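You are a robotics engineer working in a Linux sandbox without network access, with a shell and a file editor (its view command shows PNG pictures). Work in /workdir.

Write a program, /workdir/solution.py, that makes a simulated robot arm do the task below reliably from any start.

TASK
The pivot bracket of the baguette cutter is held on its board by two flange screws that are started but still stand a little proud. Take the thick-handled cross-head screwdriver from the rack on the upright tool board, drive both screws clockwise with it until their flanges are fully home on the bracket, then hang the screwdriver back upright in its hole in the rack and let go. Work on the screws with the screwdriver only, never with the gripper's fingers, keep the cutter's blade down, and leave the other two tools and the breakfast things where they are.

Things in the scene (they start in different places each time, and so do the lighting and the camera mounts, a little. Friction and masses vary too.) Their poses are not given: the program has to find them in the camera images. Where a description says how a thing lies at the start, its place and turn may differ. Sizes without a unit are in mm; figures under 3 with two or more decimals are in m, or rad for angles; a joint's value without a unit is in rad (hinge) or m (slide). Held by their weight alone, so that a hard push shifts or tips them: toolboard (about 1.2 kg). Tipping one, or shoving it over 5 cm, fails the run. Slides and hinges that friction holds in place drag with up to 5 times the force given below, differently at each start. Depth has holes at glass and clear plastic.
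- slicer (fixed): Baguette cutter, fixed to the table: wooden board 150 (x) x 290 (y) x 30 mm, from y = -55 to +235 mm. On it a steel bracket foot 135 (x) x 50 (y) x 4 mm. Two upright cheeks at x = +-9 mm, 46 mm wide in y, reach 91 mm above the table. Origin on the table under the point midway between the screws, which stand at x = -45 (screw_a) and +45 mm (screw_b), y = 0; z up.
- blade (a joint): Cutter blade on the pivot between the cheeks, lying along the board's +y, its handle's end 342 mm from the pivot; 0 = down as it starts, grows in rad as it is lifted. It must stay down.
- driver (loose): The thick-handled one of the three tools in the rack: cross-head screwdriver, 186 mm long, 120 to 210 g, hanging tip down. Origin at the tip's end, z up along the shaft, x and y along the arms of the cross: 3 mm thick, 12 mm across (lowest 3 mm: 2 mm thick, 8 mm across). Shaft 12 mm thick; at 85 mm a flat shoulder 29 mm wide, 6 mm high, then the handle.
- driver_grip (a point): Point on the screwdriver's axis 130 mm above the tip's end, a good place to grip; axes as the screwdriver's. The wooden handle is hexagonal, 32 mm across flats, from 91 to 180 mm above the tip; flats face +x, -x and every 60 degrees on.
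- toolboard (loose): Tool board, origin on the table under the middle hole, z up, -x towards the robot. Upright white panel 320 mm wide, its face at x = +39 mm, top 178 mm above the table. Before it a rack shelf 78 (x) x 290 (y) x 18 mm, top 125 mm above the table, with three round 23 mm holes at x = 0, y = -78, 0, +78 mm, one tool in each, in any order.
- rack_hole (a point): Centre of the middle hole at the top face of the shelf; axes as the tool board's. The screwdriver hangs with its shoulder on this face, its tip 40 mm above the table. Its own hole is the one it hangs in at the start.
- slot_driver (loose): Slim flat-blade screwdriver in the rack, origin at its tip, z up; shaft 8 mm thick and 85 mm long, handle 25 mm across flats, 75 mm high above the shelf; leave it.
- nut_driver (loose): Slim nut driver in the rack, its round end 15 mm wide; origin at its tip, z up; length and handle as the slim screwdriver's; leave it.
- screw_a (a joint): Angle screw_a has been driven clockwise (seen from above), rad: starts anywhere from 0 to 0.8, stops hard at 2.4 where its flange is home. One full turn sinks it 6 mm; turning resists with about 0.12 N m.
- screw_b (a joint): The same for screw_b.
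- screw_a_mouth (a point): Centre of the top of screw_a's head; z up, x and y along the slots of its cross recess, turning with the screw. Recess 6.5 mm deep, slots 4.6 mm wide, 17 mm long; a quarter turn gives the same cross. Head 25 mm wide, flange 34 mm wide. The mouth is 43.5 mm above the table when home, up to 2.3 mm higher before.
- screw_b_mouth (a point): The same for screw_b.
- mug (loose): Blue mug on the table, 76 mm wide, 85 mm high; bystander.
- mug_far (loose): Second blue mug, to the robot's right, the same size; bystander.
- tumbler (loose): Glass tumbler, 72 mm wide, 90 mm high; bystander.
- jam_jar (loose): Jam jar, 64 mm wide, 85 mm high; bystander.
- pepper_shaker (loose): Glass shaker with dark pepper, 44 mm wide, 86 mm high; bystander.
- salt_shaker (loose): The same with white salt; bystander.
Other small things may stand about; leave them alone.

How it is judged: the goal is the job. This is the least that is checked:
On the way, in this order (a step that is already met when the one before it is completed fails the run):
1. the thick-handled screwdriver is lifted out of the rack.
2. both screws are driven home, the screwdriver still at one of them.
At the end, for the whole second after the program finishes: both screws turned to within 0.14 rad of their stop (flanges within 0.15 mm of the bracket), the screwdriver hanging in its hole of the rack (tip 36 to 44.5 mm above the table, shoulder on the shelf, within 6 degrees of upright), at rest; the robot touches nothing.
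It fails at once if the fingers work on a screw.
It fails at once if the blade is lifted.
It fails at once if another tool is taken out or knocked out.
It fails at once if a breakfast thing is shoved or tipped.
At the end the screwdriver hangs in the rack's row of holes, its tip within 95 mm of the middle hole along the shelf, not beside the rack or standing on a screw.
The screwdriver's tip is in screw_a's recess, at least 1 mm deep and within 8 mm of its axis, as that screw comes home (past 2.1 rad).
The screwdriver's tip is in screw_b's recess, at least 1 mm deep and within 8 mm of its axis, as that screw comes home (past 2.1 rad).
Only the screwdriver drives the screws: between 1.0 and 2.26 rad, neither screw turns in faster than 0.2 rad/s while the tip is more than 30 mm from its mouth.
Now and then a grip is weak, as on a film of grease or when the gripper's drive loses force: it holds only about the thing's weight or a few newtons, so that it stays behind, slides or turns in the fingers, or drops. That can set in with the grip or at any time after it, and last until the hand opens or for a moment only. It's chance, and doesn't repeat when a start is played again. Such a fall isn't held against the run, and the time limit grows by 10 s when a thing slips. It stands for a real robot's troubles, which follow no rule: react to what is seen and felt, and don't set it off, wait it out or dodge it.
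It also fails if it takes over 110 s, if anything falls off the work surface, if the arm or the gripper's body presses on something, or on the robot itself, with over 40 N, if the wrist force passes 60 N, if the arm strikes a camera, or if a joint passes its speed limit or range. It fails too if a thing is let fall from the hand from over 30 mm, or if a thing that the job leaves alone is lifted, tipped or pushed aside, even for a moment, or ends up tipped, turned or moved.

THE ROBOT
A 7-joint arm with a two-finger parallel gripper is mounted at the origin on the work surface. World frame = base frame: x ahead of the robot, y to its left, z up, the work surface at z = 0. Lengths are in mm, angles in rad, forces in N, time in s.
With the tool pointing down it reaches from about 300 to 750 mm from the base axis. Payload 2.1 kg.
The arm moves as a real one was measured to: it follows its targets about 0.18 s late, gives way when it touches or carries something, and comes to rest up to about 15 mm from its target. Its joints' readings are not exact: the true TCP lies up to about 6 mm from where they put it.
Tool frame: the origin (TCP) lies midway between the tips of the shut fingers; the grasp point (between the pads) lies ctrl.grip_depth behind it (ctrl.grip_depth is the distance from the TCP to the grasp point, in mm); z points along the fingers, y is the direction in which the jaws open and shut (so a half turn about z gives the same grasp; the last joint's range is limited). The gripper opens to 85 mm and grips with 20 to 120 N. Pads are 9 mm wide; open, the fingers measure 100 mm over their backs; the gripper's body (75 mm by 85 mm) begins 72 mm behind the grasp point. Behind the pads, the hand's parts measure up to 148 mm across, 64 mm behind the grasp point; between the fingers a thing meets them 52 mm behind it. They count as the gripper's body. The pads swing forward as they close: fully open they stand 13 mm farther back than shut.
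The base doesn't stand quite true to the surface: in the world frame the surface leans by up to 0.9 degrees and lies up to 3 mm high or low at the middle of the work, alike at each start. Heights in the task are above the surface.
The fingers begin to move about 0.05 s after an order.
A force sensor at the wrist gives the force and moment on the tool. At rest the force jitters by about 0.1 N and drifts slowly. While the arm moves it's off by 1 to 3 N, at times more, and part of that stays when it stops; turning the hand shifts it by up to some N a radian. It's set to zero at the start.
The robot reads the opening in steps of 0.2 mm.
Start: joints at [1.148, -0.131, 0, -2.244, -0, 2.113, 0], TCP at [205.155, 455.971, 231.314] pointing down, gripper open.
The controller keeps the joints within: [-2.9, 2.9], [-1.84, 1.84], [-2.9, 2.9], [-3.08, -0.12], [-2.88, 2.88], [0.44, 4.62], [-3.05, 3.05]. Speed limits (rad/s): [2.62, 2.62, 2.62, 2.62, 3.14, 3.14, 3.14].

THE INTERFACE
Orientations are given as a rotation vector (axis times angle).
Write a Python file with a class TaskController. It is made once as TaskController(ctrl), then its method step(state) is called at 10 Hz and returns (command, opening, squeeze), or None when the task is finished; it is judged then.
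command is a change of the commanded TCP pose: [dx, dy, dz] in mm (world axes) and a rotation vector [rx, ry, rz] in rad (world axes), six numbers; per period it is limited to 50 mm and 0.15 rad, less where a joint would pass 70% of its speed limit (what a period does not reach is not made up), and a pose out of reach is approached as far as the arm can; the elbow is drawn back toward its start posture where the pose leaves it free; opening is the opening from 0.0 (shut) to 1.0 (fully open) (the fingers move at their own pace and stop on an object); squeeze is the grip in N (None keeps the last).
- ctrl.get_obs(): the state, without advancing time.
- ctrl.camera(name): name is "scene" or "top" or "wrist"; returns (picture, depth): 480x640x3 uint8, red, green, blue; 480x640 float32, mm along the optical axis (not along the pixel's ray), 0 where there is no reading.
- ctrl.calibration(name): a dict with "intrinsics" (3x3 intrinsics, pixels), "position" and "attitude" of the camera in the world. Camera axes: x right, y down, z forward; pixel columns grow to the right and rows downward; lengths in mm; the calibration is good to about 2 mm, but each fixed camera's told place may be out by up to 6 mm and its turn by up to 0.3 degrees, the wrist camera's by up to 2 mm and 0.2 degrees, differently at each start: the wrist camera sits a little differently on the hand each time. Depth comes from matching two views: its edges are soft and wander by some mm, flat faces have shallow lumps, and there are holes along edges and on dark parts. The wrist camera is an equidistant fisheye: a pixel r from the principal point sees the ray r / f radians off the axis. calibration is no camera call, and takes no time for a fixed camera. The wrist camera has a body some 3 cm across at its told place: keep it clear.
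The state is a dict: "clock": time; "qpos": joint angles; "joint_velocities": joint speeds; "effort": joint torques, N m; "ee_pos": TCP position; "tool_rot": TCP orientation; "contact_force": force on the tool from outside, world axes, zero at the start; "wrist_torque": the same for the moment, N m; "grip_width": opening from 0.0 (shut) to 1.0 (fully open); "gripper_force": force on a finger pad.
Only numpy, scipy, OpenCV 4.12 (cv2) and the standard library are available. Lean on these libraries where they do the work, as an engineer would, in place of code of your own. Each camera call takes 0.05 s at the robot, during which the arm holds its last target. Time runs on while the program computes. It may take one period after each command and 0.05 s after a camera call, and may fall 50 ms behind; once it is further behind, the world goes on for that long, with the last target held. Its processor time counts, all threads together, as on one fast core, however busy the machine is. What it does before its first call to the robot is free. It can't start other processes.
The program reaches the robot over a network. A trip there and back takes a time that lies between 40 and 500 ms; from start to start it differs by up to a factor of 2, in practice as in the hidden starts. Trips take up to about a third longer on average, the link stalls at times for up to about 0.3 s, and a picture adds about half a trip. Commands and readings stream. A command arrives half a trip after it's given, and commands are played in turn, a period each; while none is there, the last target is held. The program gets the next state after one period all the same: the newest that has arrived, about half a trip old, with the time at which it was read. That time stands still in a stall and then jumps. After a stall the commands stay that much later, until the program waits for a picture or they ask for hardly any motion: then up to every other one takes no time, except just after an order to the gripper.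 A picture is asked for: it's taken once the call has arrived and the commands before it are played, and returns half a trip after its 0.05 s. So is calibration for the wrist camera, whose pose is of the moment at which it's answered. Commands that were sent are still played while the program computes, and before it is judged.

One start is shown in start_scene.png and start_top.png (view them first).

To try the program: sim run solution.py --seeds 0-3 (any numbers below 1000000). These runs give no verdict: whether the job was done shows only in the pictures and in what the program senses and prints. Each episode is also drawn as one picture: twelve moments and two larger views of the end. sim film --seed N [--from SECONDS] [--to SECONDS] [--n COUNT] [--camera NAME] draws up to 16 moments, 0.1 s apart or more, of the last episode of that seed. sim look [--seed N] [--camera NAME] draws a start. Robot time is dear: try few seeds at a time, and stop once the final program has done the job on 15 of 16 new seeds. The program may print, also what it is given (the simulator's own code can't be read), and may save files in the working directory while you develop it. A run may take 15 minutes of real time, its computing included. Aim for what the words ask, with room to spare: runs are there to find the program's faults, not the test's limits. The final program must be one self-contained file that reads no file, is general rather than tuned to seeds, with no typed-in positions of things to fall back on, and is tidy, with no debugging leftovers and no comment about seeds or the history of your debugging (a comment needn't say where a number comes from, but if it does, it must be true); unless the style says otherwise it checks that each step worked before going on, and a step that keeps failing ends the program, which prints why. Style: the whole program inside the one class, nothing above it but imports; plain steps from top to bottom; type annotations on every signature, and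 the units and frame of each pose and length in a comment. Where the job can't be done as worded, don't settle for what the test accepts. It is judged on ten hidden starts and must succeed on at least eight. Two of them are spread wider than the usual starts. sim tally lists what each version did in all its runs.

View /workdir/start_scene.png

View /workdir/start_top.png

```bash
cd /workdir; ls -la; sim --help; sim run --help; sim look --help; sim film --help; nproc; python3 -V
```

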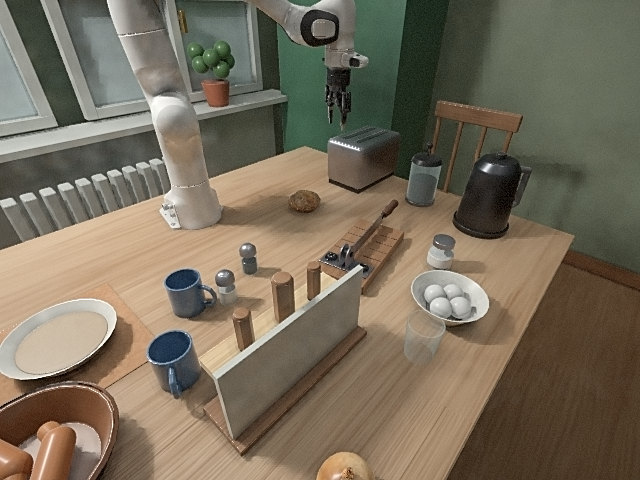

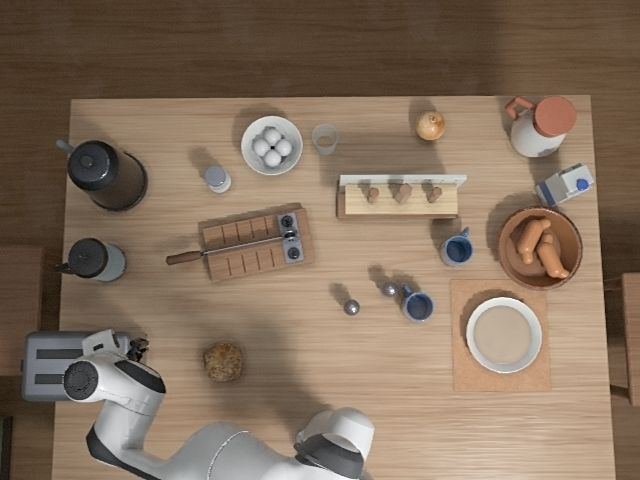

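```text
total 880
drwxr-xr-x  3 agent agent   4096 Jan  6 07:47 .
drwxr-xr-x 23 root  root    4096 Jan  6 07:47 ..
drwxr-xr-x  2 agent agent   4096 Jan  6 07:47 pics
-rw-r--r--  1 agent agent 492430 Jan  1  1970 start_scene.png
-rw-r--r--  1 agent agent 391266 Jan  1  1970 start_top.png
usage: sim [-h] {run,look,film,tally} ...

positional arguments:
  {run,look,film,tally}

options:
  -h, --help            show this help message and exit
usage: sim run [-h] [--seeds SEEDS] [--film] program

positional arguments:
  program

options:
  -h, --help     show this help message and exit
  --seeds SEEDS
  --film
usage: sim look [-h] [--seed SEED] [--camera CAMERA]

options:
  -h, --help       show this help message and exit
  --seed SEED
  --camera CAMERA
usage: sim film [-h] [--seed SEED] [--from START] [--to STOP] [--n N]
                [--camera CAMERA]

options:
  -h, --help       show this help message and exit
  --seed SEED
  --from START
  --to STOP
  --n N
  --camera CAMERA
4
Python 3.13.15
```

```bash
cd /workdir; mkdir -p data; cat > probe0.py <<'E'
import numpy as np, pickle, time, os
class TaskController:
    def __init__(s, ctrl):
        s.c=ctrl; d={}
        print(ctrl.grip_depth, [a for a in dir(ctrl) if not a.startswith('_')])
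        print(ctrl.get_obs())
        for n in ('top','scene','wrist'):
            d[n]=(ctrl.camera(n),ctrl.calibration(n)); print(n,d[n][1], ctrl.get_obs()['clock'])
        d['obs']=ctrl.get_obs()
        k=len(os.listdir('data'))
        pickle.dump(d,open(f'data/s{k}_{os.getpid()}.pkl','wb'))
    def step(s,state):
        print(state['clock'])
        return None
E
sim run probe0.py --seeds 0-5; ls data pics; sim look --seed 0 --camera wrist
```

```text
seed 0: ran (2.22 s)
  peaks (forces smoothed over 0.04 s; joint_speed as a share of its limit): {'wrist_N': 0.03, 'joint_speed': 0.0}
  printed:
    18.700000000000003 ['Unreachable', 'calibration', 'camera', 'get_obs', 'grip_depth']
    {'clock': 0.0, 'qpos': array([ 1.14799060e+00, -1.30371642e-01,  1.79848965e-05, -2.24479200e+00,
           -5.21082942e-08,  2.11256943e+00,  1.76022520e-05]), 'joint_velocities': array([-0.00201136, -0.0010235 , -0.00148644,  0.00037428,  0.00106317,
            0.00320688,  0.00060655]), 'effort': array([ 5.54146139e-02, -2.64889543e+01, -4.10309562e-02,  2.34185053e+01,
            6.91009700e-01,  2.46694589e+00,  9.89541965e-03]), 'ee_pos': array([204.9396743 , 455.5012544 , 230.44141231]), 'tool_rot': array([ 2.63726890e+00,  1.70531072e+00, -2.43863579e-03]), 'contact_force': array([0., 0., 0.]), 'wrist_torque': array([-0.00218841, -0.00141554, -0.00329171]), 'gripper_force': 0.0, 'grip_width': 1.0004683840749413}
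    top {'intrinsics': array([[627.28906752,   0.        , 316.06574138],
           [  0.        , 627.28906752, 235.58825358],
           [  0.        ,   0.        ,   1.        ]]), 'position': array([ 314.08084697,   27.8752286 , 1726.64623329]), 'attitude': array([-2.14648303,  2.16113048, -0.15722724])} 0.175
    scene {'intrinsics': array([[341.31671506,   0.        , 325.43211422],
           [  0.        , 341.31671506, 243.38490624],
           [  0.        ,   0.        ,   1.        ]]), 'position': array([ 930.19821049, -436.85691619,  593.21577842]), 'attitude': array([-2.11639663, -0.78998062,  0.39098741])} 0.4417
    wrist {'intrinsics': array([[371.64829954,   0.        , 325.63756265],
           [  0.        , 371.64829954, 238.28696347],
           [  0.        ,   0.        ,   1.        ]]), 'position': array([166.8338124 , 385.35638434, 401.87794427]), 'attitude': array([0.6412559 , 2.98554558, 0.42420784])} 0.8417
    0.8417
seed 1: ran (2.25 s)
  peaks (forces smoothed over 0.04 s; joint_speed as a share of its limit): {'wrist_N': 0.03, 'joint_speed': 0.0}
  printed:
    18.700000000000003 ['Unreachable', 'calibration', 'camera', 'get_obs', 'grip_depth']
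    {'clock': 0.0, 'qpos': array([ 1.14800191e+00, -1.30361269e-01,  2.20017459e-06, -2.24480326e+00,
            3.14524263e-06,  2.11259937e+00, -4.76968618e-06]), 'joint_velocities': array([-0.00172038, -0.00028451,  0.00231   ,  0.00209572,  0.00131295,
            0.00169645,  0.00117664]), 'effort': array([ 5.65933881e-02, -2.64801831e+01, -3.68143204e-02,  2.34289465e+01,
            6.98822974e-01,  2.47031464e+00,  9.75808624e-03]), 'ee_pos': array([204.94210173, 455.50352757, 230.4336807 ]), 'tool_rot': array([ 2.63726211e+00,  1.70533698e+00, -2.43180455e-03]), 'contact_force': array([0., 0., 0.]), 'wrist_torque': array([ 0.00324829, -0.00743195,  0.00219882]), 'gripper_force': 0.0, 'grip_width': 1.0004683840749413}
    top {'intrinsics': array([[627.28906752,   0.        , 316.06574138],
           [  0.        , 627.28906752, 235.58825358],
           [  0.        ,   0.        ,   1.        ]]), 'position': array([ 296.58056944,   38.59209347, 1747.63734913]), 'attitude': array([-2.12691845,  2.16957739, -0.15829105])} 0.1833
    scene {'intrinsics': array([[341.31671506,   0.        , 325.43211422],
           [  0.        , 341.31671506, 243.38490624],
           [  0.        ,   0.        ,   1.        ]]), 'position': array([ 932.98116621, -458.53357767,  554.98833138]), 'attitude': array([-2.07085833, -0.7497221 ,  0.38849623])} 0.4833
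    wrist {'intrinsics': array([[371.64829954,   0.        , 325.63756265],
           [  0.        , 371.64829954, 238.28696347],
           [  0.        ,   0.        ,   1.        ]]), 'position': array([166.83394887, 385.35628782, 401.8791008 ]), 'attitude': array([0.64125518, 2.98554566, 0.4242081 ])} 0.8917
    0.8917
seed 2: ran (2.39 s)
  peaks (forces smoothed over 0.04 s; joint_speed as a share of its limit): {'wrist_N': 0.03, 'joint_speed': 0.0}
  printed:
    18.700000000000003 ['Unreachable', 'calibration', 'camera', 'get_obs', 'grip_depth']
    {'clock': 0.0, 'qpos': array([ 1.14801715e+00, -1.30360881e-01,  9.47980716e-06, -2.24479305e+00,
           -9.16906682e-06,  2.11260845e+00,  2.77344923e-06]), 'joint_velocities': array([ 0.00121895,  0.00050943,  0.00135404, -0.0010764 ,  0.00106731,
            0.00068112,  0.00056154]), 'effort': array([ 5.52563780e-02, -2.64882340e+01, -4.99235728e-02,  2.34184097e+01,
            6.93412664e-01,  2.46754118e+00,  4.07979817e-04]), 'ee_pos': array([204.93720803, 455.51343547, 230.43896572]), 'tool_rot': array([ 2.63724449e+00,  1.70536536e+00, -2.39705600e-03]), 'contact_force': array([0., 0., 0.]), 'wrist_torque': array([ 0.00081807,  0.00426793, -0.00232448]), 'gripper_force': 0.0, 'grip_width': 1.0004683840749413}
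    top {'intrinsics': array([[627.28906752,   0.        , 316.06574138],
           [  0.        , 627.28906752, 235.58825358],
           [  0.        ,   0.        ,   1.        ]]), 'position': array([ 308.01139896,   55.58343336, 1752.827123  ]), 'attitude': array([-2.17717755,  2.14178902, -0.18056575])} 0.2583
    scene {'intrinsics': array([[341.31671506,   0.        , 325.43211422],
           [  0.        , 341.31671506, 243.38490624],
           [  0.        ,   0.        ,   1.        ]]), 'position': array([ 949.50263617, -430.79783703,  578.93783102]), 'attitude': array([-2.11778587, -0.79367656,  0.42175532])} 0.5417
    wrist {'intrinsics': array([[371.64829954,   0.        , 325.63756265],
           [  0.        , 371.64829954, 238.28696347],
           [  0.        ,   0.        ,   1.        ]]), 'position': array([166.83573958, 385.35691671, 401.87991269]), 'attitude': array([0.64125603, 2.98554554, 0.42420753])} 1.0083
    1.0083
seed 3: ran (2.58 s)
  peaks (forces smoothed over 0.04 s; joint_speed as a share of its limit): {'wrist_N': 0.03, 'joint_speed': 0.0}
  printed:
    18.700000000000003 ['Unreachable', 'calibration', 'camera', 'get_obs', 'grip_depth']
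    {'clock': 0.0, 'qpos': array([ 1.14800617e+00, -1.30362918e-01, -1.82509191e-06, -2.24479434e+00,
            1.83788083e-05,  2.11259340e+00,  6.34250968e-06]), 'joint_velocities': array([ 0.00018026,  0.00090215, -0.00023115, -0.00061309,  0.00010325,
           -0.00102473,  0.00030204]), 'effort': array([ 6.41614326e-02, -2.64844884e+01, -4.53442258e-02,  2.34103993e+01,
            6.93184629e-01,  2.47263220e+00,  1.15886732e-02]), 'ee_pos': array([204.93991093, 455.50692102, 230.4380772 ]), 'tool_rot': array([ 2.63728972e+00,  1.70531984e+00, -2.43729660e-03]), 'contact_force': array([0., 0., 0.]), 'wrist_torque': array([-0.00216188, -0.0030054 , -0.00459579]), 'gripper_force': 0.0, 'grip_width': 1.0004683840749413}
    top {'intrinsics': array([[627.28906752,   0.        , 316.06574138],
           [  0.        , 627.28906752, 235.58825358],
           [  0.        ,   0.        ,   1.        ]]), 'position': array([ 321.04138159,   38.79181296, 1753.84917686]), 'attitude': array([-2.18606499,  2.13533558, -0.13114971])} 0.25
    scene {'intrinsics': array([[341.31671506,   0.        , 325.43211422],
           [  0.        , 341.31671506, 243.38490624],
           [  0.        ,   0.        ,   1.        ]]), 'position': array([ 948.72683058, -446.22945541,  580.31888603]), 'attitude': array([-2.10988612, -0.79269102,  0.40441711])} 0.6417
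    wrist {'intrinsics': array([[371.64829954,   0.        , 325.63756265],
           [  0.        , 371.64829954, 238.28696347],
           [  0.        ,   0.        ,   1.        ]]), 'position': array([166.83443138, 385.35657583, 401.87873685]), 'attitude': array([0.64125564, 2.98554557, 0.42420809])} 1.1833
    1.1833
seed 4: ran (2.19 s)
  peaks (forces smoothed over 0.04 s; joint_speed as a share of its limit): {'wrist_N': 0.03, 'joint_speed': 0.0}
  printed:
    18.700000000000003 ['Unreachable', 'calibration', 'camera', 'get_obs', 'grip_depth']
    {'clock': 0.0, 'qpos': array([ 1.14800458e+00, -1.30360792e-01,  6.28364207e-06, -2.24478526e+00,
            5.50628691e-06,  2.11259263e+00, -1.82193812e-05]), 'joint_velocities': array([-0.00059681, -0.00108304, -0.00075199,  0.00084358,  0.00086643,
           -0.00021259,  0.00029688]), 'effort': array([ 5.84040756e-02, -2.64953326e+01, -4.85495070e-02,  2.34200182e+01,
            6.89194501e-01,  2.47908828e+00, -1.71684234e-03]), 'ee_pos': array([204.94094479, 455.51020967, 230.44111155]), 'tool_rot': array([ 2.63725194e+00,  1.70536583e+00, -2.41886073e-03]), 'contact_force': array([0., 0., 0.]), 'wrist_torque': array([ 0.00853629, -0.00613112,  0.009167  ]), 'gripper_force': 0.0, 'grip_width': 1.0004683840749413}
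    top {'intrinsics': array([[627.28906752,   0.        , 316.06574138],
           [  0.        , 627.28906752, 235.58825358],
           [  0.        ,   0.        ,   1.        ]]), 'position': array([ 297.63757771,   25.51275861, 1751.11578039]), 'attitude': array([-2.1570795 ,  2.13186253, -0.15251283])} 0.1917
    scene {'intrinsics': array([[341.31671506,   0.        , 325.43211422],
           [  0.        , 341.31671506, 243.38490624],
           [  0.        ,   0.        ,   1.        ]]), 'position': array([ 946.2980465 , -421.1496301 ,  579.78774503]), 'attitude': array([-2.07851045, -0.79655207,  0.42860201])} 0.4333
    wrist {'intrinsics': array([[371.64829954,   0.        , 325.63756265],
           [  0.        , 371.64829954, 238.28696347],
           [  0.        ,   0.        ,   1.        ]]), 'position': array([166.833498  , 385.35596505, 401.87923583]), 'attitude': array([0.64125589, 2.98554559, 0.42420822])} 0.8
    0.8
seed 5: ran (2.81 s)
  peaks (forces smoothed over 0.04 s; joint_speed as a share of its limit): {'wrist_N': 0.03, 'joint_speed': 0.0}
  printed:
    18.700000000000003 ['Unreachable', 'calibration', 'camera', 'get_obs', 'grip_depth']
    {'clock': 0.0, 'qpos': array([ 1.14800702e+00, -1.30372794e-01,  3.34057486e-06, -2.24481160e+00,
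            7.65642539e-06,  2.11257841e+00, -2.16475172e-05]), 'joint_velocities': array([-0.00099749, -0.00196328,  0.00076665,  0.00034326,  0.00098036,
           -0.00232368, -0.00085682]), 'effort': array([ 6.20625212e-02, -2.64974630e+01, -4.05105630e-02,  2.34063620e+01,
            6.87611717e-01,  2.46536286e+00,  1.34748139e-02]), 'ee_pos': array([204.93486617, 455.49731783, 230.43378035]), 'tool_rot': array([ 2.63723889e+00,  1.70536084e+00, -2.45840516e-03]), 'contact_force': array([0., 0., 0.]), 'wrist_torque': array([-0.00072141,  0.001931  ,  0.00309541]), 'gripper_force': 0.0, 'grip_width': 1.0004683840749413}
    top {'intrinsics': array([[627.28906752,   0.        , 316.06574138],
           [  0.        , 627.28906752, 235.58825358],
           [  0.        ,   0.        ,   1.        ]]), 'position': array([ 306.53140325,   50.37355236, 1738.61527225]), 'attitude': array([-2.14433882,  2.17652728, -0.16651601])} 0.4167
    scene {'intrinsics': array([[341.31671506,   0.        , 325.43211422],
           [  0.        , 341.31671506, 243.38490624],
           [  0.        ,   0.        ,   1.        ]]), 'position': array([ 936.52602372, -449.15844088,  579.17183888]), 'attitude': array([-2.09326346, -0.77466744,  0.37623897])} 0.8
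    wrist {'intrinsics': array([[371.64829954,   0.        , 325.63756265],
           [  0.        , 371.64829954, 238.28696347],
           [  0.        ,   0.        ,   1.        ]]), 'position': array([166.83553004, 385.35717365, 401.8793093 ]), 'attitude': array([0.64125526, 2.98554571, 0.42420816])} 1.3917
    1.3917
6 run
data:
s0_879.pkl
s1_878.pkl
s2_881.pkl
s3_883.pkl
s4_1410.pkl
s5_1413.pkl

pics:
picture: /workdir/pics/look_1.png
```

```bash
cd /workdir; cat > v0.py <<'E'
import pickle,glob,cv2,numpy as np
from scipy.spatial.transform import Rotation as R
fs=sorted(glob.glob('data/s*.pkl'))
def cloud(im,dep,cal):
    K=cal['intrinsics'];v,u=np.mgrid[:480,:640]
    P=np.stack([(u-K[0,2])/K[0,0]*dep,(v-K[1,2])/K[1,1]*dep,dep],-1)
    return P@R.from_rotvec(cal['attitude']).as_matrix().T+cal['position']
rows=[];rows2=[]
for f in fs:
    d=pickle.load(open(f,'rb'));(im,dep),cal=d['top']
    P=cloud(im,dep,cal)
    h=cv2.applyColorMap(np.clip((P[...,2]+20)/240*255,0,255).astype(np.uint8),cv2.COLORMAP_TURBO);h[dep==0]=0
    rows.append(np.hstack([cv2.resize(a[100:340,120:540],None,fx=1.8,fy=1.8,interpolation=cv2.INTER_CUBIC) for a in (im[...,::-1],h)]))
cv2.imwrite('pics/a.png',np.vstack(rows[:3]));cv2.imwrite('pics/b.png',np.vstack(rows[3:]))
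o=d['obs'];Rt=R.from_rotvec(o['tool_rot']);c=d['wrist'][1]
print(Rt.as_matrix().round(3));print(Rt.inv().apply(c['position']-o['ee_pos']),(Rt.inv()*R.from_rotvec(c['attitude'])).as_matrix().round(4))
im,dep=d['wrist'][0]
cv2.imwrite('pics/w.png',np.hstack([im[...,::-1],cv2.applyColorMap(np.clip(dep/2.5,0,255).astype(np.uint8),cv2.COLORMAP_TURBO)]))
E
python3 v0.py
```

View /workdir/pics/a.png

View /workdir/pics/b.png

View /workdir/pics/w.png

```text
[[ 0.41   0.912 -0.001]
 [ 0.912 -0.41  -0.002]
 [-0.002  0.    -1.   ]]
[ -79.92034516   -5.97621031 -171.30019392] [[ 3.000e-04  9.599e-01  2.802e-01]
 [-1.000e+00  4.000e-04 -3.000e-04]
 [-4.000e-04 -2.802e-01  9.599e-01]]
```

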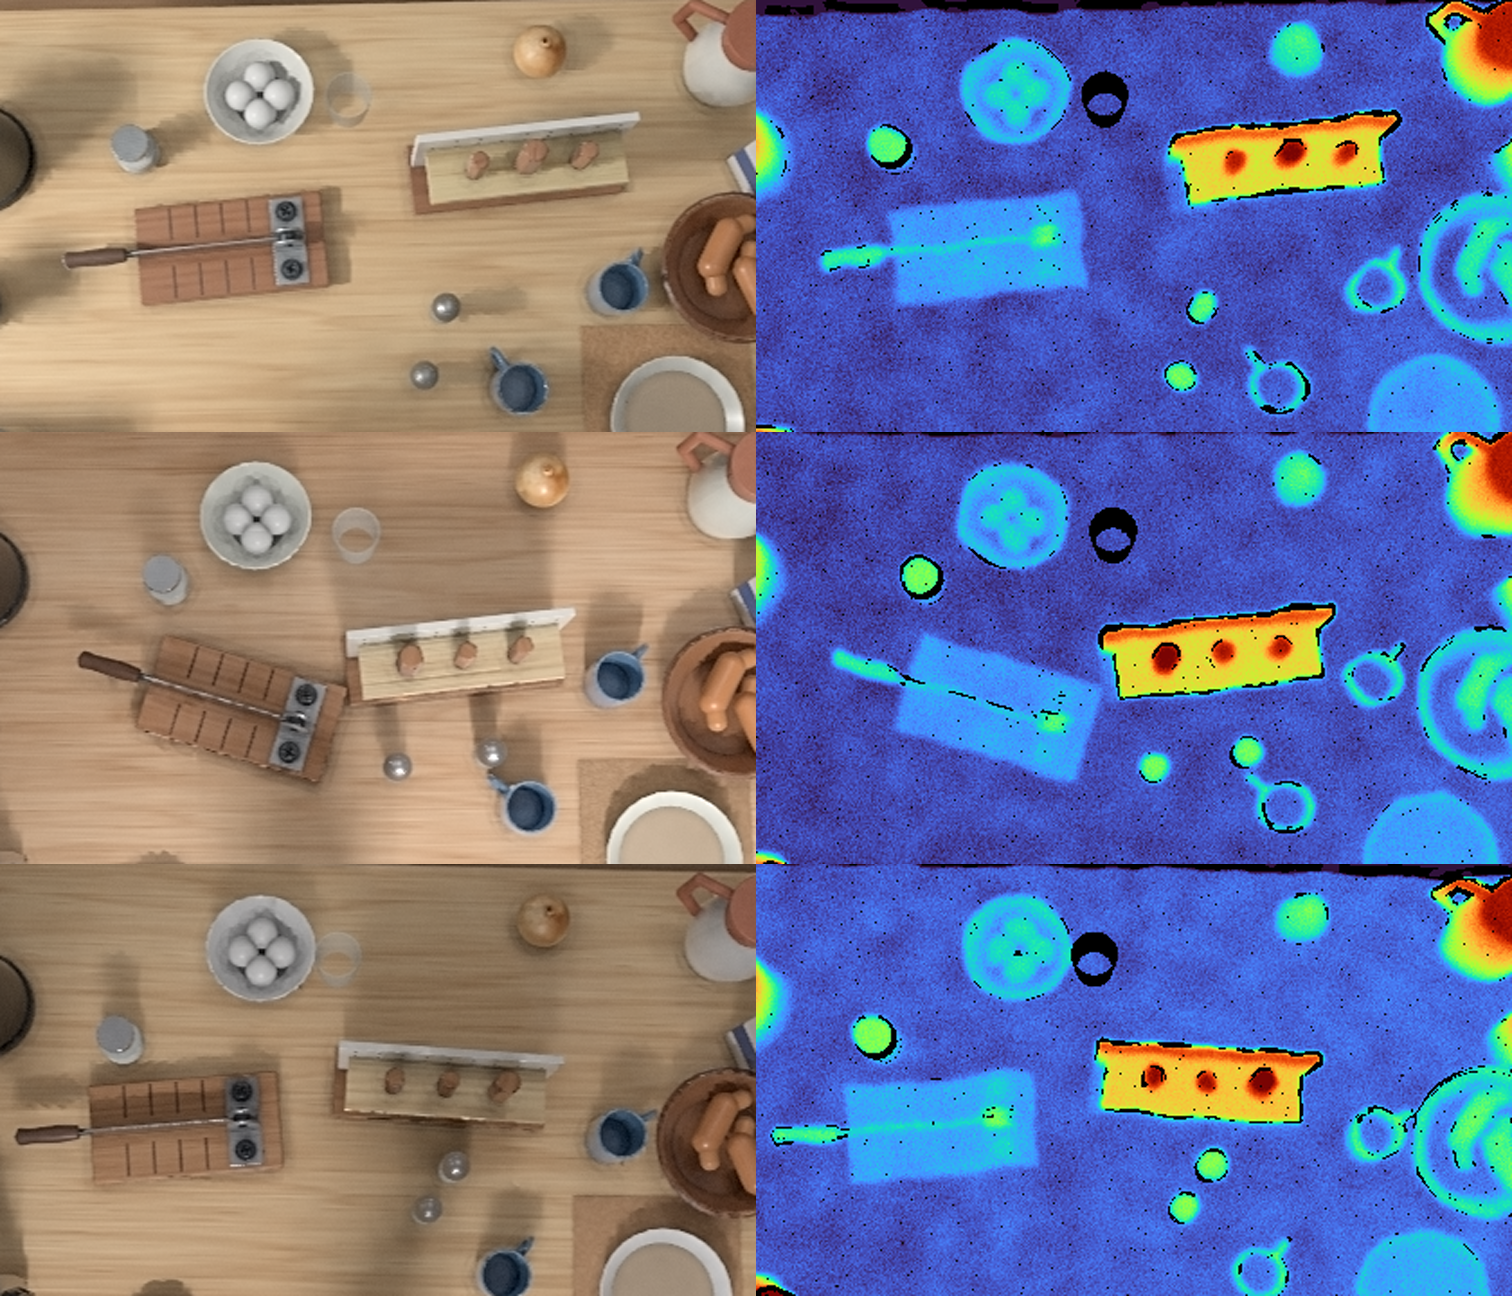

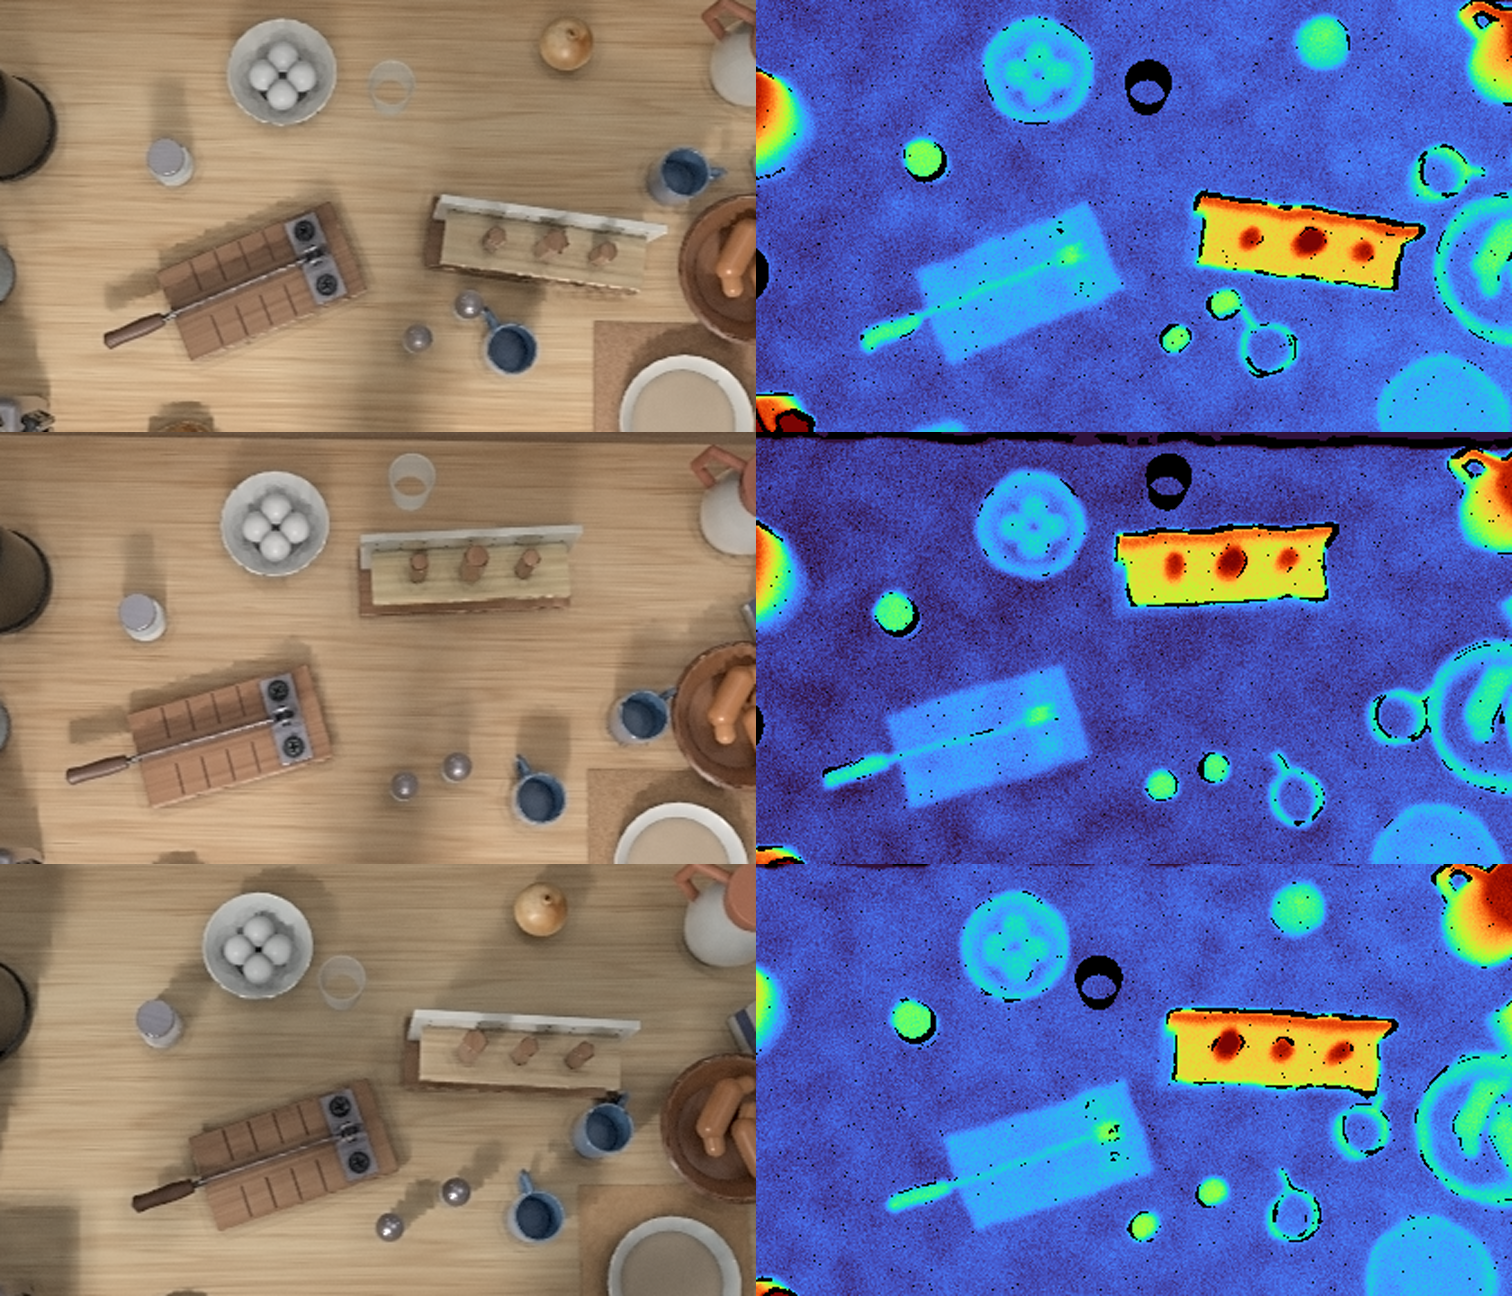

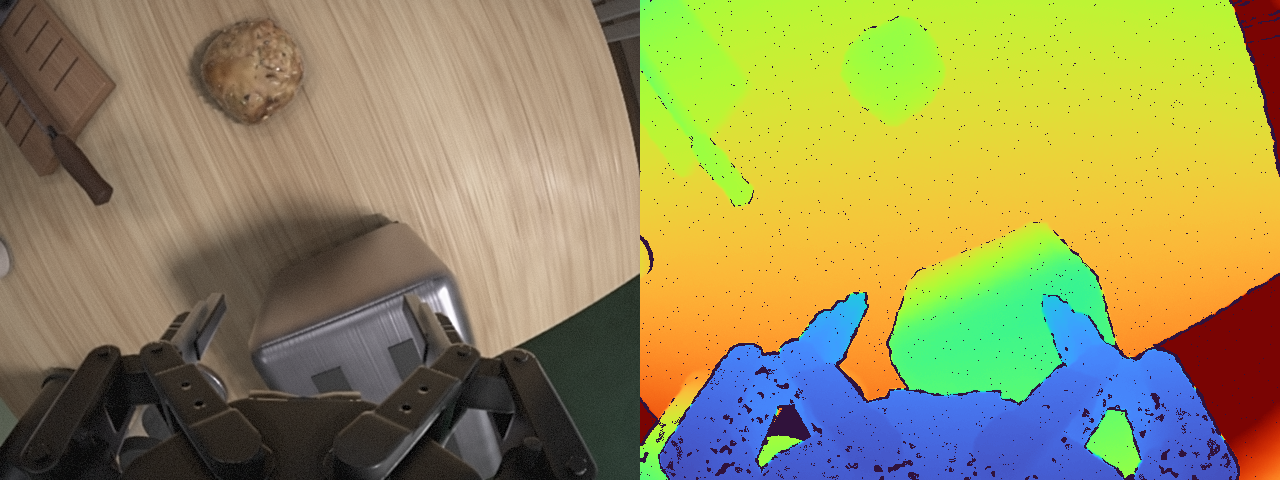

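```bash
cd /workdir; cat > coarse.py <<'E'
import pickle,glob,cv2,numpy as np,time
from scipy.spatial.transform import Rotation as R
def cloud(dep,cal):
    K=cal['intrinsics'];v,u=np.mgrid[:480,:640]
    P=np.stack([(u-K[0,2])/K[0,0]*dep,(v-K[1,2])/K[1,1]*dep,dep],-1)
    return P@R.from_rotvec(cal['attitude']).as_matrix().T+cal['position']
def survey(dep,cal):
    P=cloud(dep,cal)[dep>0]
    P=P[(P[:,0]>200)&(P[:,0]<840)&(np.abs(P[:,1])<600)&(P[:,2]>-40)]
    A=np.c_[P[:,:2],np.ones(len(P))]; pl=np.zeros(3)
    for tol in (20,10,6):
        m=np.abs(P[:,2]-A@pl)<tol; pl=np.linalg.lstsq(A[m][::5],P[m,2][::5],rcond=None)[0]
    h=P[:,2]-A@pl
    c=4.0; org=np.array([200,-600.])
    ij=((P[:,:2]-org)/c).astype(int)
    H=np.full((160,300),-99,np.float32); np.maximum.at(H,(ij[:,0],ij[:,1]),h)
    def match(model,half):
        best=(-1e9,)
        n=int(half/c); gx,gy=np.mgrid[-n:n+1,-n:n+1]*c
        for yaw in np.radians(np.arange(-180,180,4)):
            x=gx*np.cos(yaw)+gy*np.sin(yaw); y=-gx*np.sin(yaw)+gy*np.cos(yaw)
            sc=0
            for img,T in model(x,y):
                sc=sc+cv2.filter2D(img,-1,T.astype(np.float32),borderType=cv2.BORDER_CONSTANT)
            i=np.unravel_index(sc.argmax(),sc.shape)
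            if sc[i]>best[0]: best=(sc[i],org+(np.array(i)+.5)*c,yaw)
        return best
    band=lambda a,b:((H>a)&(H<b)).astype(np.float32)
    shelf=band(113,137)
    # rack
    n,lab,st,cen=cv2.connectedComponentsWithStats(cv2.morphologyEx(band(110,245).astype(np.uint8),cv2.MORPH_CLOSE,np.ones((3,3))))
    k=max(range(1,n),key=lambda k:shelf[lab==k].sum())
    inr=lab[ij[:,0],ij[:,1]]==k
    S=P[inr&(np.abs(h-125)<8),:2]
    (cx,cy),(w,l),a=cv2.minAreaRect(S.astype(np.float32))
    a=np.radians(a) if w<l else np.radians(a)+np.pi/2
    a=(a+np.pi/2)%np.pi-np.pi/2
    top=P[inr&(h>212)]
    print('rack',cx,cy,w,l,np.degrees(a),len(top),np.median(top,0))
    t=time.time()
    board=band(20,45); hi=band(55,100)
    def cut(x,y):
        ins=(np.abs(x)<75)&(np.abs(y)<145); ring=(np.abs(x)<95)&(np.abs(y)<165)&~ins
        return [(board,ins*1.-ring),(hi,((np.abs(x)<12)&(np.abs(y+90)<23))*4.)]
    sc,p,yaw=match(cut,192)
    o=p-90*np.array([-np.sin(yaw),np.cos(yaw)])
    print('cutter',sc,o,np.degrees(yaw),time.time()-t,pl)
    return pl,np.median(top,0),a,o,yaw
if __name__=='__main__':
  for f in sorted(glob.glob('data/s*.pkl')):
    d=pickle.load(open(f,'rb'));(im,dep),cal=d['top']; survey(dep,cal)
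E
python3 coarse.py
```

```text
rack 659.218505859375 -228.87355041503906 102.65116119384766 319.56121826171875 4.874944210052492 73 [ 641.71726441 -222.61311609  219.9324131 ]
cutter 2453.0 [552.27808264 128.21923548] 4.0 0.35218167304992676 [-0.00099901 -0.00268383  0.97983787]
rack 569.0410766601562 -146.3344268798828 93.55487060546875 326.3396911621094 6.216292858123782 93 [547.59677188 -60.70073171 222.18572465]
cutter 2523.0 [481.19263798  95.48644737] -16.0 0.35686731338500977 [-0.00225664 -0.0069129   1.21294949]
rack 583.1498413085938 -120.41732788085938 310.95770263671875 100.14228820800781 -2.504066467285153 82 [ 567.42738291 -191.88311835  228.91491777]
cutter 2454.0 [534.52557909 180.87587381] 8.0 0.3540828227996826 [ 2.68173733e-03 -7.22548419e-03  4.91800699e+00]
rack 527.5228271484375 -246.77261352539062 311.8616638183594 96.99922180175781 -5.885543823242204 96 [ 515.77076994 -235.68714331  226.07047155]
cutter 2487.0 [502.60629788  95.78090881] 24.000000000000004 0.3551616668701172 [-1.21688144e-03 -1.03734069e-02  5.11714760e+00]
rack 703.8602905273438 -134.26422119140625 99.92256164550781 308.5558166503906 2.717240810394289 97 [ 686.90872877 -136.53205829  217.55158996]
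cutter 2530.0 [482.80736202 135.48644737] 16.0 0.35094428062438965 [-0.00213541 -0.00817395 -1.6192315 ]
rack 608.9227294921875 -226.19284057617188 316.5833435058594 103.85243225097656 -4.554512023925762 81 [ 599.62506917 -144.09059325  226.24324886]
cutter 2493.0 [496.7818129   21.42766413] 20.0 0.3485898971557617 [-6.64416706e-04 -7.33273309e-03  4.46472061e+00]
```

```bash
cd /workdir; sed -n '1,/return pl,np/p' coarse.py > probe1.py; cat >> probe1.py <<'E'
import os
def down(y): return R.from_euler('z',y)*R.from_rotvec([np.pi,0,0])
class TaskController:
    def __init__(s, ctrl):
        s.c=ctrl; s.log=[]; s.pics=[]; s.st=ctrl.get_obs()
        s.p=s.st['ee_pos'].copy(); s.R=R.from_rotvec(s.st['tool_rot']); s.op=1.;s.sq=60
        s.g=s.run(); s.tag=''
    def step(s,st):
        s.st=st
        try: c=next(s.g)
        except StopIteration:
            pickle.dump((s.log,s.pics),open(f'data/p1_{int(time.time())}_{os.getpid()}.pkl','wb')); return None
        s.log.append(dict(st,p=s.p.copy(),R=s.R.as_rotvec(),tag=s.tag)); return c,s.op,s.sq
    def to(s,p,Rr):
        c=np.r_[p-s.p,(Rr*s.R.inv()).as_rotvec()]; s.p=np.array(p,float); s.R=Rr; return c
    def move(s,p,yaw,v=250,w=0.9,wait=8):
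        p=np.array(p,float);p0=s.p.copy();R0=s.R; r=(down(yaw)*R0.inv()).as_rotvec()
        n=max(1,int(np.ceil(15*max(np.linalg.norm(p-p0)/v,np.linalg.norm(r)/w))))
        for i in range(1,n+1):
            u=i/n;u=u*u*(3-2*u); yield s.to(p0+u*(p-p0),R.from_rotvec(r*u)*R0)
        for i in range(wait): yield np.zeros(6)
        print(s.tag,round(s.st['clock'],2),(s.st['ee_pos']-s.p).round(2),np.degrees((R.from_rotvec(s.st['tool_rot'])*s.R.inv()).as_rotvec()).round(2),s.st['qpos'].round(2),s.st['contact_force'].round(1),s.st['wrist_torque'].round(2))
    def pic(s,n='wrist'):
        s.pics.append((s.tag,n,s.c.camera(n),s.c.calibration(n),s.st))
    def run(s):
        s.pic('top'); pl,drv,a,o,yaw=survey(s.pics[0][2][1],s.pics[0][3])
        s.tag='up';yield from s.move([260,420,300],0.9,wait=0)
        s.tag='cut';yield from s.move([o[0]+20,o[1],260],0); s.pic()
        s.tag='cutlow';yield from s.move([o[0]+20,o[1],150],0); s.pic()
        s.tag='cutlow2';yield from s.move([o[0],o[1],150],1.5); s.pic()
        for d in ([1,0,0],[1,0,0],[2,0,0],[-2,0,0],[-2,0,0],[-4,0,0],[0,2,0],[0,2,0],[0,-2,0],[0,-4,0],[0,0,2],[0,0,-4]):
            s.tag='step'+str(d);yield from s.move(s.p+d,1.5)
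        s.tag='up';yield from s.move([o[0],o[1],290],0,wait=0)
        s.tag='rack';yield from s.move([drv[0],drv[1],290],a);s.pic()
        s.tag='rack2';yield from s.move([drv[0]+40,drv[1],260],a);s.pic()
        s.tag='rack3';yield from s.move([drv[0],drv[1],245],a);s.pic()
        s.op=0.4
        s.tag='rack4';yield from s.move(s.p,a);s.pic()
E
sim run probe1.py --seeds 0-1
```

```text
seed 0: ran (32.42 s, 0.43 s of it while the program computed)
  peaks (forces smoothed over 0.04 s; joint_speed as a share of its limit): {'wrist_N': 1.46, 'joint_speed': 0.28}
  printed:
    rack 569.0410766601562 -146.3344268798828 93.55487060546875 326.3396911621094 6.216292858123782 93 [547.59677188 -60.70073171 222.18572465]
    cutter 2523.0 [481.19263798  95.48644737] -16.0 0.3446788787841797 [-0.00225664 -0.0069129   1.21294949]
    up 1.22 [-32.7   24.27 -52.08] [0.04 0.21 9.16] [ 1.12 -0.15 -0.02 -2.22  0.    2.07  0.04] [ 1.1  0.5 -1.4] [ 0.02 -0.01 -0.  ]
    cut 4.52 [-8.01 -2.59 -2.59] [-0.5   0.18  1.35] [ 0.46 -0.15 -0.25 -2.19 -0.05  2.04  0.2 ] [ 5.2 -4.9 -0.5] [-0.12 -0.2  -0.05]
    cutlow 6.45 [-2.28 -1.62 -5.21] [-1.07  0.62  0.1 ] [ 0.35  0.02 -0.16 -2.31 -0.02  2.31  0.2 ] [ 5.3 -4.8 -0.4] [-0.09 -0.22 -0.06]
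    cutlow2 10.16 [ 1.21  0.43 -4.75] [-0.92  1.02 -0.77] [ 0.27 -0.02 -0.07 -2.36 -0.02  2.31 -1.27] [-2.3 -0.2  0.2] [-0.03  0.06  0.01]
    step[1, 0, 0] 11.47 [ 0.39  0.19 -4.71] [-0.93  0.99 -0.75] [ 0.25 -0.02 -0.05 -2.36 -0.02  2.31 -1.27] [-2.4 -0.2 -0.2] [-0.03  0.06  0.01]
    step[1, 0, 0] 12.38 [-0.4   0.01 -4.66] [-0.94  0.95 -0.73] [ 0.24 -0.02 -0.04 -2.36 -0.02  2.31 -1.27] [-2.4  0.1 -0.4] [-0.02  0.06  0.01]
    step[2, 0, 0] 13.28 [-1.95 -0.35 -4.54] [-0.93  0.88 -0.72] [ 0.23 -0.02 -0.03 -2.36 -0.02  2.31 -1.27] [-2.2  0.  -0.3] [-0.02  0.06  0.  ]
    step[-2, 0, 0] 14.17 [-0.03 -0.05 -4.55] [-0.94  0.88 -0.68] [ 0.23 -0.02 -0.03 -2.36 -0.02  2.31 -1.27] [-2.3  0.2 -0. ] [-0.01  0.06  0.01]
    step[-2, 0, 0] 15.07 [ 1.57  0.22 -4.84] [-0.95  0.92 -0.64] [ 0.23 -0.02 -0.03 -2.36 -0.02  2.31 -1.27] [-2.3 -0.  -0.2] [-0.02  0.05  0.01]
    step[-4, 0, 0] 15.97 [ 1.21  0.12 -4.57] [-0.95  1.   -0.56] [ 0.22 -0.03 -0.02 -2.37 -0.02  2.31 -1.27] [-2.1  0.4 -0.3] [-0.    0.05  0.  ]
    step[0, 2, 0] 16.88 [ 0.8  -0.04 -4.6 ] [-0.92  1.01 -0.39] [ 0.22 -0.03 -0.02 -2.37 -0.02  2.31 -1.27] [-2.2  0.4 -0.4] [-0.01  0.05  0.02]
    step[0, 2, 0] 17.77 [ 0.52 -0.36 -4.59] [-0.89  1.   -0.24] [ 0.22 -0.03 -0.01 -2.37 -0.02  2.31 -1.27] [-2.7 -0.5 -0.4] [-0.04  0.06  0.  ]
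    step[0, -2, 0] 18.64 [ 0.79  0.43 -4.58] [-0.89  1.   -0.39] [ 0.22 -0.03 -0.01 -2.37 -0.02  2.31 -1.27] [-2.8 -0.5 -0.1] [-0.03  0.06  0.01]
    step[0, -4, 0] 19.57 [ 1.13  0.99 -4.78] [-0.89  1.03 -0.7 ] [ 0.21 -0.03 -0.01 -2.37 -0.02  2.31 -1.28] [-2.4  0.5 -0.2] [0.   0.06 0.01]
    step[0, 0, 2] 20.45 [ 1.84  1.15 -4.82] [-0.84  0.81 -0.7 ] [ 0.21 -0.04 -0.01 -2.37 -0.02  2.31 -1.28] [-2.4  0.4 -0.1] [-0.    0.07 -0.01]
    step[0, 0, -4] 21.35 [-0.22  0.74 -3.33] [-0.87  0.94 -0.7 ] [ 0.21 -0.04 -0.01 -2.38 -0.02  2.32 -1.28] [-2.6  0.1 -0. ] [-0.01  0.07  0.  ]
    up 23.88 [  1.58  -1.22 -19.17] [-0.58 -0.51  8.38] [ 0.15 -0.2   0.05 -2.21 -0.    2.02  0.05] [ 5.  -4.1  0.6] [-0.1  -0.18 -0.05]
    rack 25.77 [-2.51  3.21 -4.74] [ 0.06 -0.8  -1.06] [ 0.   -0.04 -0.1  -2.   -0.    1.97 -0.19] [ 5.  -4.3  0.6] [-0.13 -0.15 -0.06]
    rack2 27.38 [-5.13  1.48 -5.6 ] [-0.54  0.34 -0.76] [-0.02  0.11 -0.08 -1.89 -0.    2.   -0.19] [ 5.3 -4.5 -0.2] [-0.12 -0.21 -0.06]
    rack3 29.01 [ 1.64  2.39 -3.  ] [-0.11  0.9  -0.95] [-0.05  0.03 -0.06 -2.03 -0.    2.04 -0.2 ] [ 5.3 -4.  -0.1] [-0.11 -0.2  -0.06]
    rack4 30.5 [ 1.54  2.34 -3.29] [-0.09  0.9  -0.96] [-0.06  0.03 -0.05 -2.03 -0.    2.04 -0.2 ] [ 5.3 -4.4 -0.2] [-0.12 -0.21 -0.05]
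seed 1: ran (33.12 s, 0.42 s of it while the program computed)
  peaks (forces smoothed over 0.04 s; joint_speed as a share of its limit): {'wrist_N': 1.55, 'joint_speed': 0.29}
  printed:
    rack 659.218505859375 -228.87355041503906 102.65116119384766 319.56121826171875 4.874944210052492 73 [ 641.71726441 -222.61311609  219.9324131 ]
    cutter 2453.0 [552.27808264 128.21923548] 4.0 0.3447747230529785 [-0.00099901 -0.00268383  0.97983787]
    up 1.21 [-33.63  24.65 -53.14] [0.   0.22 9.23] [ 1.12 -0.15 -0.02 -2.22  0.    2.07  0.04] [-0.5  0.5 -1.7] [0.03 0.03 0.01]
    cut 4.61 [-4.91 -1.57 -3.91] [-0.4  -0.32  1.32] [ 0.47  0.09 -0.25 -1.92  0.02  2.01  0.19] [-5.1 -0.3 -0.3] [ 0.05  0.01 -0.02]
    cutlow 6.53 [-1.51 -1.57 -6.31] [-0.88  0.63  0.96] [ 0.36  0.23 -0.14 -2.03  0.03  2.24  0.19] [-5.1  0.1 -0.1] [ 0.06 -0.02 -0.03]
    cutlow2 10.24 [ 0.62  5.52 -5.17] [ 0.46  1.21 -1.32] [ 0.21  0.18  0.02 -2.08  0.01  2.25 -1.25] [ 1.1  1.1 -0. ] [-0.05 -0.03 -0.01]
    step[1, 0, 0] 11.57 [-0.28  5.54 -5.14] [ 0.46  1.19 -1.27] [ 0.21  0.18  0.02 -2.08  0.01  2.25 -1.25] [ 1.2  1.1 -0.5] [-0.04 -0.04 -0.01]
    step[1, 0, 0] 12.47 [-1.16  5.56 -5.1 ] [ 0.47  1.17 -1.24] [ 0.21  0.18  0.02 -2.08  0.01  2.25 -1.25] [ 1.3  1.  -0. ] [-0.04 -0.03 -0.02]
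    step[2, 0, 0] 13.38 [-2.83  5.03 -5.06] [ 0.47  1.13 -1.23] [ 0.21  0.18  0.02 -2.08  0.01  2.25 -1.25] [1.3 1.3 0.1] [-0.05 -0.03 -0.01]
    step[-2, 0, 0] 14.28 [-0.79  4.87 -5.06] [ 0.46  1.13 -1.23] [ 0.21  0.18  0.02 -2.08  0.01  2.25 -1.25] [ 1.4  1.3 -0.2] [-0.04 -0.03 -0.02]
    step[-2, 0, 0] 15.17 [ 1.01  4.8  -5.24] [ 0.46  1.15 -1.23] [ 0.21  0.18  0.02 -2.08  0.01  2.25 -1.25] [ 1.1  1.3 -0. ] [-0.05 -0.02 -0.01]
    step[-4, 0, 0] 16.07 [ 0.72  4.63 -4.96] [ 0.42  1.2  -1.15] [ 0.21  0.17  0.02 -2.1   0.01  2.25 -1.25] [ 0.9  1.3 -0.4] [-0.05 -0.03 -0.01]
    step[0, 2, 0] 16.96 [ 0.3   4.41 -5.02] [ 0.42  1.19 -0.96] [ 0.22  0.17  0.02 -2.1   0.01  2.25 -1.25] [ 1.   1.1 -0. ] [-0.04 -0.03  0.  ]
    step[0, 2, 0] 17.88 [-0.07  4.12 -5.01] [ 0.41  1.18 -0.78] [ 0.22  0.17  0.02 -2.1   0.01  2.25 -1.25] [ 1.1  1.1 -0.1] [-0.04 -0.03 -0.01]
    step[0, -2, 0] 18.77 [ 0.36  4.29 -5.03] [ 0.38  1.18 -0.96] [ 0.22  0.17  0.02 -2.1   0.01  2.25 -1.25] [1.2 1.5 0.1] [-0.04 -0.04 -0.01]
    step[0, -4, 0] 19.68 [ 0.8   4.81 -5.19] [ 0.32  1.18 -1.2 ] [ 0.22  0.17  0.01 -2.1   0.01  2.25 -1.26] [ 1.3  1.2 -0.2] [-0.04 -0.04 -0.03]
    step[0, 0, 2] 20.57 [ 1.42  4.93 -5.16] [ 0.37  0.98 -1.2 ] [ 0.22  0.17  0.01 -2.1   0.01  2.25 -1.26] [ 1.1  1.2 -0.6] [-0.04 -0.02 -0.01]
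    step[0, 0, -4] 21.48 [-0.54  4.48 -3.82] [ 0.34  1.11 -1.2 ] [ 0.22  0.17  0.01 -2.11  0.01  2.26 -1.26] [ 1.6  1.2 -0.1] [-0.04 -0.04 -0.02]
    up 23.98 [  0.75   2.92 -17.16] [ 0.63 -0.38  6.92] [ 0.25  0.03 -0.02 -1.94  0.01  1.98  0.1 ] [-3.9  0.2  0.2] [ 0.01  0.01 -0.02]
    rack 26.98 [-2.36  3.11 -4.17] [-0.57 -0.37 -0.75] [-0.21  0.38 -0.15 -1.44  0.05  1.82 -0.43] [-4.8 -0.4 -0.1] [ 0.04  0.02 -0.03]
    rack2 28.56 [-0.59  2.81 -5.72] [-0.05 -0.43  0.46] [-0.25  0.54 -0.09 -1.27  0.05  1.81 -0.43] [-4.5 -0.7 -0. ] [ 0.02  0.03 -0.03]
    rack3 30.06 [ 3.55  4.09 -3.55] [ 0.77  0.46 -0.3 ] [-0.28  0.43 -0.07 -1.47  0.04  1.88 -0.43] [-4.5 -0.5  0.2] [ 0.01 -0.   -0.03]
    rack4 31.34 [ 3.23  3.71 -4.4 ] [ 0.82  0.48 -0.14] [-0.29  0.43 -0.05 -1.47  0.03  1.89 -0.43] [-4.6 -0.3  0. ] [-0.    0.   -0.01]
seed 0 drawn, picture: /workdir/pics/film_8_0.png
seed 1 drawn, picture: /workdir/pics/film_8_1.png
2 run
```

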